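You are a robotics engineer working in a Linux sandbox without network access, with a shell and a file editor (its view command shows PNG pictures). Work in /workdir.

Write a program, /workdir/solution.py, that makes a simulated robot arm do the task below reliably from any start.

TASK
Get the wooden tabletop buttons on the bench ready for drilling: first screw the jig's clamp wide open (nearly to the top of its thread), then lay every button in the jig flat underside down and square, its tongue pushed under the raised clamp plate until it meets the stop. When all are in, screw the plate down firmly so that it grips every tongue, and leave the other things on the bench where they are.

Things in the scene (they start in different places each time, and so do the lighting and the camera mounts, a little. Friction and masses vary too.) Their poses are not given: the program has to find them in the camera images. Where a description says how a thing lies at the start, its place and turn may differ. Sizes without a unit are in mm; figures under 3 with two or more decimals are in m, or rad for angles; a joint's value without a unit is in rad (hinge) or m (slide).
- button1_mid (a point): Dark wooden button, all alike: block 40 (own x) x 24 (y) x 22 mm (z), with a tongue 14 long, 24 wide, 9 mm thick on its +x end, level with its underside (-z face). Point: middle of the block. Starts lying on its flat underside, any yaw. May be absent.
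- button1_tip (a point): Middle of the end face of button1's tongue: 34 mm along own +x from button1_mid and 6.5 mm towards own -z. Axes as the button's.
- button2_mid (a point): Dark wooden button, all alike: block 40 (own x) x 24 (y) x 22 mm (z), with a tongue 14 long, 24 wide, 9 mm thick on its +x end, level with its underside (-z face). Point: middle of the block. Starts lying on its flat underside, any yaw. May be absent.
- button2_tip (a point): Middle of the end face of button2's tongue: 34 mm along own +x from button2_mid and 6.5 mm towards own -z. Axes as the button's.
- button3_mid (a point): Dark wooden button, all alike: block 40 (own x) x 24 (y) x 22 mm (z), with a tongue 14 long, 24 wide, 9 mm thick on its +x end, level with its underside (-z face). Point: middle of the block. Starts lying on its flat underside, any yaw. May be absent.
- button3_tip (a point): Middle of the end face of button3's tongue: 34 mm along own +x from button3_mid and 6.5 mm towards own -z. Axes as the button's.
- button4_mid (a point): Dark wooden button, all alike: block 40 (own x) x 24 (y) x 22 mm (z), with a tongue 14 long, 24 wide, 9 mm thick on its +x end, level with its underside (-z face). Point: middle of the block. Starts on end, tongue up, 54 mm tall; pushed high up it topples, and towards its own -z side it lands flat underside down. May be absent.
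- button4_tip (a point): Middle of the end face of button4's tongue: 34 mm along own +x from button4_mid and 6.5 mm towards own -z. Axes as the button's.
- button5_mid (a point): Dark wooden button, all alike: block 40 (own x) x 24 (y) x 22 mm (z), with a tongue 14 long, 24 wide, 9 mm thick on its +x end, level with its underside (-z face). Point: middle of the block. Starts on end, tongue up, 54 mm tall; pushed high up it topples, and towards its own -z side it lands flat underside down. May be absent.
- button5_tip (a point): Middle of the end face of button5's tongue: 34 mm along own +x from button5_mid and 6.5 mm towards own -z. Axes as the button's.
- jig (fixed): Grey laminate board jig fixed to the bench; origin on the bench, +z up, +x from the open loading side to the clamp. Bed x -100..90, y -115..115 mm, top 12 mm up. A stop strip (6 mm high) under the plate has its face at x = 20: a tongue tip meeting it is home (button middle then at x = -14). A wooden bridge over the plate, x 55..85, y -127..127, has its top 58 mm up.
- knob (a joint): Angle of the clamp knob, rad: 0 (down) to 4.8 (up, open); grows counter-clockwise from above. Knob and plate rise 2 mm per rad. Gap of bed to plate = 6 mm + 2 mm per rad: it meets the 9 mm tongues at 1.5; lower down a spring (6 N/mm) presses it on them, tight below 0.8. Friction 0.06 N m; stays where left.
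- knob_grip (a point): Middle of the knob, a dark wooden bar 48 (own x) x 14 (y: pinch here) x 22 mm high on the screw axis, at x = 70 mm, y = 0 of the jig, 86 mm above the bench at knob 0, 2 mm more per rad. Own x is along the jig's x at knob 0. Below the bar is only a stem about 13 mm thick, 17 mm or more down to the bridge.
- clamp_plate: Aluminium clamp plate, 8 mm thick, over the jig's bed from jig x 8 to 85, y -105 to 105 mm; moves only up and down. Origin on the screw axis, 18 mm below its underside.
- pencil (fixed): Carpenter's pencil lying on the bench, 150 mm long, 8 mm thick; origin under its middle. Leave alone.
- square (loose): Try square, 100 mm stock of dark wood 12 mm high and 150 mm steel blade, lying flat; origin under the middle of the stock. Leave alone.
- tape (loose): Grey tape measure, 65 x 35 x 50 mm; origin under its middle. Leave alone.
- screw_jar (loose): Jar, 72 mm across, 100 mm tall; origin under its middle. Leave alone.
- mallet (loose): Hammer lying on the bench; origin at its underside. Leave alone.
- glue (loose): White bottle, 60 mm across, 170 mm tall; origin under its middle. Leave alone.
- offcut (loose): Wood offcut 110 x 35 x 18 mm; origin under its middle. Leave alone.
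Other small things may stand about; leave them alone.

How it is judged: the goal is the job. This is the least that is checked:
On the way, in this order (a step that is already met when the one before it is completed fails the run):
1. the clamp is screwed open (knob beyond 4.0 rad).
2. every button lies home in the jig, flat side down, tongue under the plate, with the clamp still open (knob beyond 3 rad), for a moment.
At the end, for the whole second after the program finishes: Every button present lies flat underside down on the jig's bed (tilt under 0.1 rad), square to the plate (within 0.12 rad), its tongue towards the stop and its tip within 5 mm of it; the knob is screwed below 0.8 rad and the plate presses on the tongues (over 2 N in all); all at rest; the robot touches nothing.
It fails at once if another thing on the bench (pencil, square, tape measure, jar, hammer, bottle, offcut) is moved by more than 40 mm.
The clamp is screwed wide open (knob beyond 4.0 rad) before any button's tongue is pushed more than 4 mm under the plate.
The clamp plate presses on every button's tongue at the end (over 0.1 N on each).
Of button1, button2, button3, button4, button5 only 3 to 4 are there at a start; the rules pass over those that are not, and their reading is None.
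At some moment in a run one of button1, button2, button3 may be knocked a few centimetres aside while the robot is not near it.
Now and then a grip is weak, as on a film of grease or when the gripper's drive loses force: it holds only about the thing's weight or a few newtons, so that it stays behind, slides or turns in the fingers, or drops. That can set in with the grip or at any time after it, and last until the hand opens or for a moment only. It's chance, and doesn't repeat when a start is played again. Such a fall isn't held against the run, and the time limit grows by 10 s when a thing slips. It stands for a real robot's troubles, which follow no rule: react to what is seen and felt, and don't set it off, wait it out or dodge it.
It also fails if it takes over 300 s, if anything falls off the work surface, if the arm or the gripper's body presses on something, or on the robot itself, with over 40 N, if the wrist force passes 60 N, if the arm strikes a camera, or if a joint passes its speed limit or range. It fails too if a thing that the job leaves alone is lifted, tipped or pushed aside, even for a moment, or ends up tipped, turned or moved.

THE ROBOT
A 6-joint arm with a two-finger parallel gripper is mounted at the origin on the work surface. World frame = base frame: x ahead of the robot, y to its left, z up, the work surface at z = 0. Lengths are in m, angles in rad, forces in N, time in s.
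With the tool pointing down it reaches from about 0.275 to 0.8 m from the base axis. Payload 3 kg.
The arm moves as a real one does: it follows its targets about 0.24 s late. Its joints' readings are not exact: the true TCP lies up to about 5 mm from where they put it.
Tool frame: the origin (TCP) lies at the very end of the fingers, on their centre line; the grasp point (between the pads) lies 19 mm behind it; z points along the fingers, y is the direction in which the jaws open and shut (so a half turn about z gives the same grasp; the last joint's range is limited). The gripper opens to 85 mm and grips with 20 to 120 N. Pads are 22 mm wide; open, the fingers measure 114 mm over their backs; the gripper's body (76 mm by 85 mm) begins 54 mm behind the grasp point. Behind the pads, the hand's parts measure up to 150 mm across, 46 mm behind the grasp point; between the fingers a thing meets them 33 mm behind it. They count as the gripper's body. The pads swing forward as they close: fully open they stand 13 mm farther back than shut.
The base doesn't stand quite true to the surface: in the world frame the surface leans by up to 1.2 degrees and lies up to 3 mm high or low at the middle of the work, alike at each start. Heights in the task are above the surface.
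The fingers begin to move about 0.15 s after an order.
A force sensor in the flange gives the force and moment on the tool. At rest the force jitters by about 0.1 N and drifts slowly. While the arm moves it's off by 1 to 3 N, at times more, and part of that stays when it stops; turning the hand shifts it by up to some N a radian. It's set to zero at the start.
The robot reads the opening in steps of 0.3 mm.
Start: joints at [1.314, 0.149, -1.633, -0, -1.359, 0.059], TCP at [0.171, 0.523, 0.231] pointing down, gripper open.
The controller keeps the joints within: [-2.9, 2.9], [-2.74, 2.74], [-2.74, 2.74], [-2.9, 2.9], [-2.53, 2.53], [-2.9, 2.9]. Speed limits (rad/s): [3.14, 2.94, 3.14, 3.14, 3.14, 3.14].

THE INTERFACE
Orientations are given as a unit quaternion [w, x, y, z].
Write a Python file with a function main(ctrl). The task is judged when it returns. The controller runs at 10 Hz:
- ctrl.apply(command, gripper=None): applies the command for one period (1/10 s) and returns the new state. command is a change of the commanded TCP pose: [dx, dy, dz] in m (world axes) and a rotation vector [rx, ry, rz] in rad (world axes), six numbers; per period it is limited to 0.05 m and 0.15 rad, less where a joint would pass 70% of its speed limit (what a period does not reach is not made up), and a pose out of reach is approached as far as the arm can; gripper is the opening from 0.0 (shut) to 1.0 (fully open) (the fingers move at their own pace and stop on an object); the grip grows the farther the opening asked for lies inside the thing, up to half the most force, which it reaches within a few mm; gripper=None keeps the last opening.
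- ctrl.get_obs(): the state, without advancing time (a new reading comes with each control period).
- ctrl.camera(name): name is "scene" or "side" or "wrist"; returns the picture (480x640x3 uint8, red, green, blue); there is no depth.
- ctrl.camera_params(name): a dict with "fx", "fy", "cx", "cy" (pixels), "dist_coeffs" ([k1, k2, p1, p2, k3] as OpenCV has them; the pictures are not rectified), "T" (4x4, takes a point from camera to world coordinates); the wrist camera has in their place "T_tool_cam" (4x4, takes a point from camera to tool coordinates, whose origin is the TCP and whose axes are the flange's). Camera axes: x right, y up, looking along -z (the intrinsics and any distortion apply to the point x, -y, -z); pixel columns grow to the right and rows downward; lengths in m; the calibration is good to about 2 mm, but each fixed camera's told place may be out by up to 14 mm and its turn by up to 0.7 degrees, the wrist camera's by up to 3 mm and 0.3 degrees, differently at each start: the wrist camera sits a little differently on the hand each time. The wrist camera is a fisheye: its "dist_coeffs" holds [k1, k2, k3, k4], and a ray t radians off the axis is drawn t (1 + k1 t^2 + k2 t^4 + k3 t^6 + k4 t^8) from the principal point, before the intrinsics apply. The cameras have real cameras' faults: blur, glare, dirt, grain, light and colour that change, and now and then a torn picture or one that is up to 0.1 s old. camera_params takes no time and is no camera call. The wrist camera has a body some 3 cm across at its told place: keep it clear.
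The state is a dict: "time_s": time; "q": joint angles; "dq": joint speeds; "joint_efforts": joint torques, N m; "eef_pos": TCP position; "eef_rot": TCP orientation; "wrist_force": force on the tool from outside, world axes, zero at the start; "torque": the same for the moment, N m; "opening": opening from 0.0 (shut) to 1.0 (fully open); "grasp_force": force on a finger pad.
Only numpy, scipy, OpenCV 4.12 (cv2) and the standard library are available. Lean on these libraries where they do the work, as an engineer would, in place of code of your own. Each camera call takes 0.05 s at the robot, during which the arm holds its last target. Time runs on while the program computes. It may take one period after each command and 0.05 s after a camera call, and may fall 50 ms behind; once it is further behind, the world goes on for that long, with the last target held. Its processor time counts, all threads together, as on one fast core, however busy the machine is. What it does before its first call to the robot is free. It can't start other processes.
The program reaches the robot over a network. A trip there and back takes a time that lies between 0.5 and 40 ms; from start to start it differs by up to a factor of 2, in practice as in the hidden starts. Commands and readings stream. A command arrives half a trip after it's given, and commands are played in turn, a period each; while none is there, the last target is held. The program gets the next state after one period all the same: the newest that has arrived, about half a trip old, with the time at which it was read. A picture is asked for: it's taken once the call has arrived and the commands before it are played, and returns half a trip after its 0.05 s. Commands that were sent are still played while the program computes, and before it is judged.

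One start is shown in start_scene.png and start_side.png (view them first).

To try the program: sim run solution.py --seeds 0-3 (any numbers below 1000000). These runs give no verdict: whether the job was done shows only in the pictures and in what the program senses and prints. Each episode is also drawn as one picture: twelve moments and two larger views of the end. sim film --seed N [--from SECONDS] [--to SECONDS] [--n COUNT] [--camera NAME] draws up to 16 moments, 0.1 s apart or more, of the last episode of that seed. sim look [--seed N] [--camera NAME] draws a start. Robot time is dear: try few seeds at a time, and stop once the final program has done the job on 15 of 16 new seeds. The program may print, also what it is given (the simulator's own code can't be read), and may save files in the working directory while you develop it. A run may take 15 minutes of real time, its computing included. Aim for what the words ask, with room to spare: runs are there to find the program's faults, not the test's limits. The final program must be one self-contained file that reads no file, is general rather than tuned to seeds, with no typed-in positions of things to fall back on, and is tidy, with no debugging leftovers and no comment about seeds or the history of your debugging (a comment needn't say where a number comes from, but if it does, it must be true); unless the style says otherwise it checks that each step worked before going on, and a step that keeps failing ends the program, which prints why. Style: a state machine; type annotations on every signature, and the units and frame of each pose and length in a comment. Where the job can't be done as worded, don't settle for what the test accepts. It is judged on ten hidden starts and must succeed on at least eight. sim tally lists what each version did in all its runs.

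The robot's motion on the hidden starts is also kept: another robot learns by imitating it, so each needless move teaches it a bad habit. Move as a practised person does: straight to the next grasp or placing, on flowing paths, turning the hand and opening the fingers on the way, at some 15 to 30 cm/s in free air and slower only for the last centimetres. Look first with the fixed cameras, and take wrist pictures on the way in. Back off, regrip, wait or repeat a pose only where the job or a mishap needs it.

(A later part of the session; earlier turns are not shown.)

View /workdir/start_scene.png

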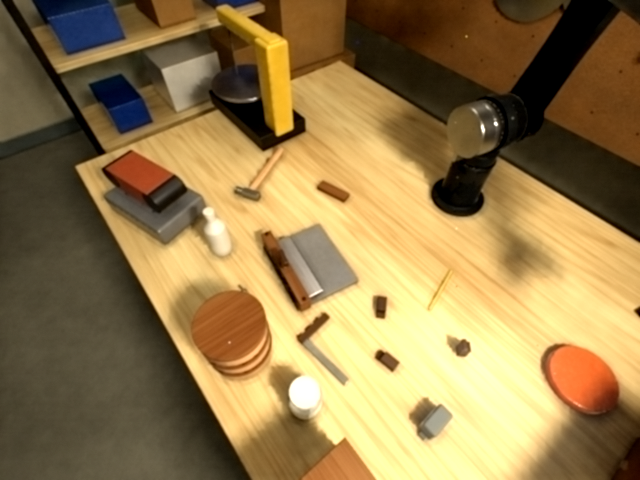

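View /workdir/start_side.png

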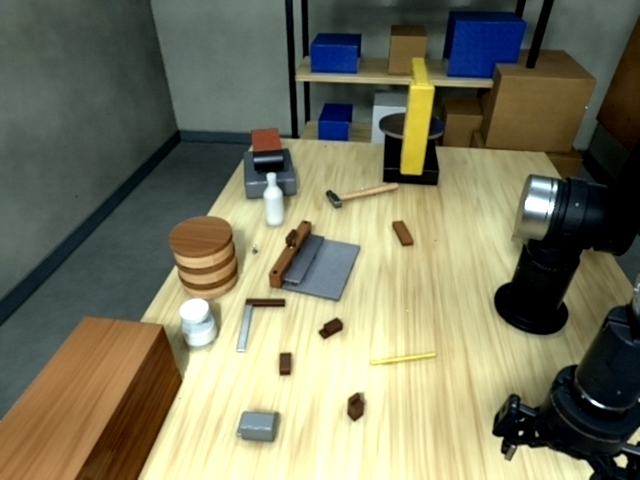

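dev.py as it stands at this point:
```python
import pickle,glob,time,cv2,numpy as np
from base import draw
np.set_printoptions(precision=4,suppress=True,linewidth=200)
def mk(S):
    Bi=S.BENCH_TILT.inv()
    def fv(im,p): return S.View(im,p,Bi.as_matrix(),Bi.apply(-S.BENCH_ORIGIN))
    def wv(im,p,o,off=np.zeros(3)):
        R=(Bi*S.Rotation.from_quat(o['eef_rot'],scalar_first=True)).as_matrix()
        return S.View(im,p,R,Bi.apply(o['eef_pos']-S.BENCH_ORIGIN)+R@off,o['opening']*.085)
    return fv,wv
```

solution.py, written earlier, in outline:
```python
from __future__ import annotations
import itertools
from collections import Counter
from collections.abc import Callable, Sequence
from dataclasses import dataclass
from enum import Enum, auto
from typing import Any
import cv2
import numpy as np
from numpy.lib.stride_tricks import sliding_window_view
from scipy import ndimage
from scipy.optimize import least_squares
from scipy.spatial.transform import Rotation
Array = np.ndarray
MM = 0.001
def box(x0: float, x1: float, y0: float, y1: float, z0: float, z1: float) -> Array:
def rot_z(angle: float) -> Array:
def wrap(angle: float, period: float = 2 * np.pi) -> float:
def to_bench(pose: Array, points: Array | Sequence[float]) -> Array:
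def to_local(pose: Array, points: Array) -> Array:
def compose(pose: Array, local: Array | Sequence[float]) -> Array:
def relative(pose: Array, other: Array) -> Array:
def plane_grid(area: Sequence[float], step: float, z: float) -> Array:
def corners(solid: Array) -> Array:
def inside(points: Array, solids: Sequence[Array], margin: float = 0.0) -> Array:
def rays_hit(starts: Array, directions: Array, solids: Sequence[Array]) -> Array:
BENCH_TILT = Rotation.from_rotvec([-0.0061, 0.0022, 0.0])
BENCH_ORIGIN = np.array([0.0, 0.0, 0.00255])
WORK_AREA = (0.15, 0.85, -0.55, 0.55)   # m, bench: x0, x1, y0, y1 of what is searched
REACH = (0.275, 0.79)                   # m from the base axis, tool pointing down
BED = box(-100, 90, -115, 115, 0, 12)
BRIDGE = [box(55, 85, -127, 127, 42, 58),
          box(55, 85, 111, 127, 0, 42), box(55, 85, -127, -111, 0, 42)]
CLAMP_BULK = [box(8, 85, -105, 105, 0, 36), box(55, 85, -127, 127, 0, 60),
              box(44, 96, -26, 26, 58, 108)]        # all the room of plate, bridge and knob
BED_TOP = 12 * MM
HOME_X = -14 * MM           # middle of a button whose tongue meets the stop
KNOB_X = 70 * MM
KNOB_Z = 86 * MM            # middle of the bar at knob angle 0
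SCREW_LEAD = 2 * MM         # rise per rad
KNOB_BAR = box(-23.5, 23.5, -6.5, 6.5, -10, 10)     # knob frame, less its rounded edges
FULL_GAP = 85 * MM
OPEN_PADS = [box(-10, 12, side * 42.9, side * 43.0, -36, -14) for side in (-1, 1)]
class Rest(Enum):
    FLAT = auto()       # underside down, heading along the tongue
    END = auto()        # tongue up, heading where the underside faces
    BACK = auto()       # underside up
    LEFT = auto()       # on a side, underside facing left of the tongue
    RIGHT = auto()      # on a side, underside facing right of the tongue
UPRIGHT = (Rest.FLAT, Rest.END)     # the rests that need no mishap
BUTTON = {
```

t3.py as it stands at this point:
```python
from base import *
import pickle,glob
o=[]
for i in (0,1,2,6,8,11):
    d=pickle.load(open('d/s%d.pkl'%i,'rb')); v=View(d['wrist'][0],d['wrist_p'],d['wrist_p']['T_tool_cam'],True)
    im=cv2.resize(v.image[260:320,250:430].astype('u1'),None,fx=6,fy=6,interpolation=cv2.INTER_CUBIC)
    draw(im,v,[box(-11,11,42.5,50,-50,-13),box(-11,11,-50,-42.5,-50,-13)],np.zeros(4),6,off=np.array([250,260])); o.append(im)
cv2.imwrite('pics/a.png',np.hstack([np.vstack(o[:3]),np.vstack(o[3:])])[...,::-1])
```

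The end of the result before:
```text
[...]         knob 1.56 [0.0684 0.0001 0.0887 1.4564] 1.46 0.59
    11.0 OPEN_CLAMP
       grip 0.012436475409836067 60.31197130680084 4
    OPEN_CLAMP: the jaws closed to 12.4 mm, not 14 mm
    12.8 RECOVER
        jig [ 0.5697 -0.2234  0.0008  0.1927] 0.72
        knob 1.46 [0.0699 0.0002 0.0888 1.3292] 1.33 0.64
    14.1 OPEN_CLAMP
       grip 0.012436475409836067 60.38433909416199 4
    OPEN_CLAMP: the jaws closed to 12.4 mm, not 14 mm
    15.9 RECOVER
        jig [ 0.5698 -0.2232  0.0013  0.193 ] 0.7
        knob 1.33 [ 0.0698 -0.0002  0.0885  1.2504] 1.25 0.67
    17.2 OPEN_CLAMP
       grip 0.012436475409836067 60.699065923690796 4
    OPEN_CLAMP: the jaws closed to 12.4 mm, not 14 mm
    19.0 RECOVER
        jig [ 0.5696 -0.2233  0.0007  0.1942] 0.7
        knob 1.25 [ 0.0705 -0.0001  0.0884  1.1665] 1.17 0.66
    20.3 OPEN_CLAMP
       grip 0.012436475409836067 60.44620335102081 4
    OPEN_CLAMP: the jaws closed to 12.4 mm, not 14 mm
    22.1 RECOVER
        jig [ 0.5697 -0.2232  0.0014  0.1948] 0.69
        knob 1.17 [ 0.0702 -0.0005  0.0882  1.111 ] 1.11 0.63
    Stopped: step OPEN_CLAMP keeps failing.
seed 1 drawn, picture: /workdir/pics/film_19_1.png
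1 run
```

```bash
cd /workdir; cat > lg.py <<'E'
import sys,pickle,numpy as np
L,S=pickle.load(open('d/r%s.pkl'%sys.argv[1],'rb'))
for r in L[(L[:,0]>=float(sys.argv[2]))&(L[:,0]<=float(sys.argv[3]))][::int(sys.argv[4]) if len(sys.argv)>4 else 1]:
    print('%.2f T %.1f %.1f %.1f %.3f | e %.1f %.1f %.1f %.3f | F %.1f %.1f %.1f M %.2f | g %.1f %.0f'%(r[0],*r[1:4]*1e3,r[4],*(r[6:9]-r[1:4])*1e3,r[9]-r[4],*r[11:15],r[15]*1e3,r[16]))
E
cat > sh.py <<'E'
import sys,pickle,numpy as np,cv2
L,S=pickle.load(open('d/r%s.pkl'%sys.argv[1],'rb'))
o=[]
for t,c,d in S:
    if float(sys.argv[2])<=t<=float(sys.argv[3]) and (c=='wrist' or len(sys.argv)>4):
        im=cv2.resize(d['image'][130:340,195:475] if c=='wrist' else d['image'],(480,360),interpolation=cv2.INTER_CUBIC); cv2.putText(im,'%.1f'%t,(4,20),0,.7,(255,0,0),2);o.append(im)
o=o[:16]
while len(o)%4:o.append(im*0)
cv2.imwrite('pics/a.png',np.vstack([np.hstack(o[i:i+4]) for i in range(0,len(o),4)])[...,::-1])
E
python3 lg.py 1 4.4 7.3; python3 sh.py 1 4 15
```

View /workdir/pics/a.png

```text
4.47 T 642.3 -179.7 130.0 -1.610 | e -0.5 1.4 1.0 0.002 | F -5.8 5.7 -0.2 M -0.12 | g 36.0 0
4.58 T 642.3 -179.7 130.0 -1.610 | e -0.2 0.9 0.8 0.001 | F -5.2 5.9 -0.3 M -0.12 | g 36.0 0
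4.81 T 642.1 -181.4 130.0 -1.591 | e 0.2 2.1 0.6 -0.018 | F -5.7 6.2 0.0 M -0.12 | g 36.0 0
4.91 T 641.4 -186.5 130.0 -1.536 | e 0.8 6.6 0.6 -0.069 | F -5.8 6.0 -0.0 M -0.12 | g 36.0 0
5.01 T 640.4 -194.8 130.0 -1.444 | e 1.7 13.1 0.6 -0.136 | F -5.6 6.2 0.2 M -0.11 | g 36.0 0
5.11 T 639.4 -203.2 130.0 -1.352 | e 2.2 17.1 0.6 -0.179 | F -5.2 6.4 0.5 M -0.11 | g 36.0 0
5.21 T 638.7 -208.3 130.0 -1.297 | e 2.2 15.8 0.7 -0.165 | F -5.0 6.0 -0.1 M -0.10 | g 36.0 0
5.31 T 638.5 -209.9 127.7 -1.278 | e 1.5 10.7 2.9 -0.115 | F -6.0 5.6 0.2 M -0.10 | g 36.0 0
5.41 T 638.5 -209.9 121.0 -1.278 | e 0.7 5.5 9.1 -0.063 | F -6.1 4.4 -0.0 M -0.10 | g 36.0 0
5.51 T 638.5 -209.9 109.7 -1.278 | e -0.6 2.8 18.2 -0.031 | F -5.7 4.9 0.4 M -0.09 | g 36.0 0
5.61 T 638.5 -209.9 97.7 -1.278 | e 0.8 1.0 26.3 -0.015 | F -6.5 5.3 0.1 M -0.10 | g 36.0 0
5.71 T 638.5 -209.9 88.9 -1.278 | e 3.2 -0.1 27.2 -0.007 | F -5.8 4.2 -0.4 M -0.09 | g 36.0 0
5.81 T 638.5 -209.9 84.0 -1.278 | e 1.7 0.1 20.4 -0.003 | F -6.3 4.3 -0.5 M -0.10 | g 36.0 0
5.91 T 638.5 -209.9 82.0 -1.278 | e 0.5 0.4 12.5 -0.001 | F -6.3 5.7 -0.4 M -0.09 | g 36.0 0
6.01 T 638.5 -209.9 81.3 -1.278 | e 0.2 0.4 7.0 -0.001 | F -6.3 4.6 0.1 M -0.10 | g 36.0 0
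6.11 T 638.5 -209.9 81.3 -1.278 | e 0.2 0.3 3.7 -0.000 | F -5.9 5.2 -0.1 M -0.10 | g 36.0 0
6.21 T 638.5 -209.9 81.3 -1.278 | e 0.3 0.3 2.2 -0.000 | F -6.4 4.9 0.3 M -0.10 | g 36.0 0
6.31 T 638.5 -209.9 81.3 -1.278 | e 0.2 0.3 1.4 -0.000 | F -6.4 4.9 0.2 M -0.11 | g 36.0 0
6.41 T 638.5 -209.9 81.3 -1.278 | e 0.3 0.3 1.1 -0.000 | F -6.7 4.8 0.2 M -0.10 | g 31.2 0
6.51 T 638.5 -209.9 81.3 -1.278 | e 0.2 0.3 0.9 -0.000 | F -6.1 4.8 0.2 M -0.10 | g 16.5 0
6.61 T 638.5 -209.9 81.3 -1.278 | e 0.0 0.0 1.0 0.000 | F -13.4 11.3 12.1 M -0.21 | g 12.4 62
6.71 T 638.4 -209.9 81.5 -1.278 | e 0.1 -0.0 0.8 0.000 | F -13.5 11.4 13.0 M -0.21 | g 12.4 62
6.81 T 638.4 -209.9 81.5 -1.278 | e 0.1 -0.1 0.8 0.000 | F -13.2 11.4 12.9 M -0.19 | g 12.4 62
6.91 T 638.4 -209.9 81.5 -1.278 | e 0.1 -0.2 0.6 0.000 | F -7.3 4.8 -0.1 M -0.10 | g 17.3 0
7.01 T 638.4 -209.9 81.5 -1.278 | e 0.0 -0.1 0.5 0.000 | F -5.2 5.1 0.3 M -0.09 | g 22.3 0
7.11 T 638.4 -209.9 84.2 -1.278 | e 0.0 -0.1 -2.2 0.000 | F -5.3 5.1 0.3 M -0.10 | g 22.3 0
7.21 T 638.4 -209.9 92.3 -1.278 | e 0.1 -0.1 -10.2 0.000 | F -5.5 4.6 0.2 M -0.08 | g 22.3 0
```

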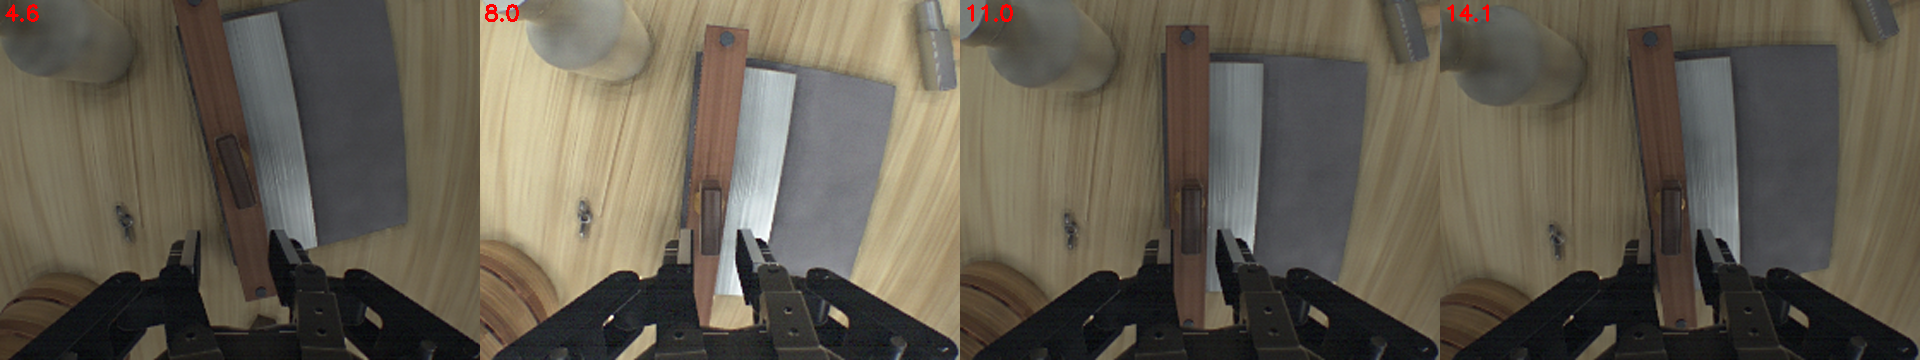

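```bash
cd /workdir; cat >> dev.py <<'E'
def shots(S,seed):
    o=[]
    for t,c,d in pickle.load(open('d/r%s.pkl'%seed,'rb'))[1]:
        v=S.View.__new__(S.View); v.__dict__.update(d); v.image=v.image.astype('f4'); o.append((t,c,v))
    return o
E
cat > t8.py <<'E'
from dev import *
import solution as S
from solution import *
o=[]
for t,c,v in shots(S,1)[3:7]:
    jig,_=fit_jig(v,np.array([.5698,-.2235,0,.194]),1.6,[.004,.004,.002,.02]); b,s=read_knob(v,jig,1.6); print(b,s)
    im=cv2.resize(v.image[195:295,290:370].astype('u1'),None,fx=6,fy=6,interpolation=cv2.INTER_CUBIC); i2=im.copy()
    for p in v.project(to_bench(b,outline(v,[KNOB_BAR],b,.0015,True)[0])): cv2.circle(im,((p-[290,195]+.5)*6).astype(int),1,(0,255,0))
    o.append(np.vstack([im,i2]))
cv2.imwrite('pics/a.png',np.hstack(o)[...,::-1])
E
python3 t8.py
```

View /workdir/pics/a.png

```text
[ 0.6381 -0.2088  0.0897  1.8764] 0.6159458160400391
[ 0.6371 -0.2107  0.0893  1.7136] 0.6093681454658508
[ 0.6367 -0.2111  0.0891  1.6541] 0.5685921907424927
[ 0.6382 -0.2099  0.0895  1.5236] 0.6376605033874512
```

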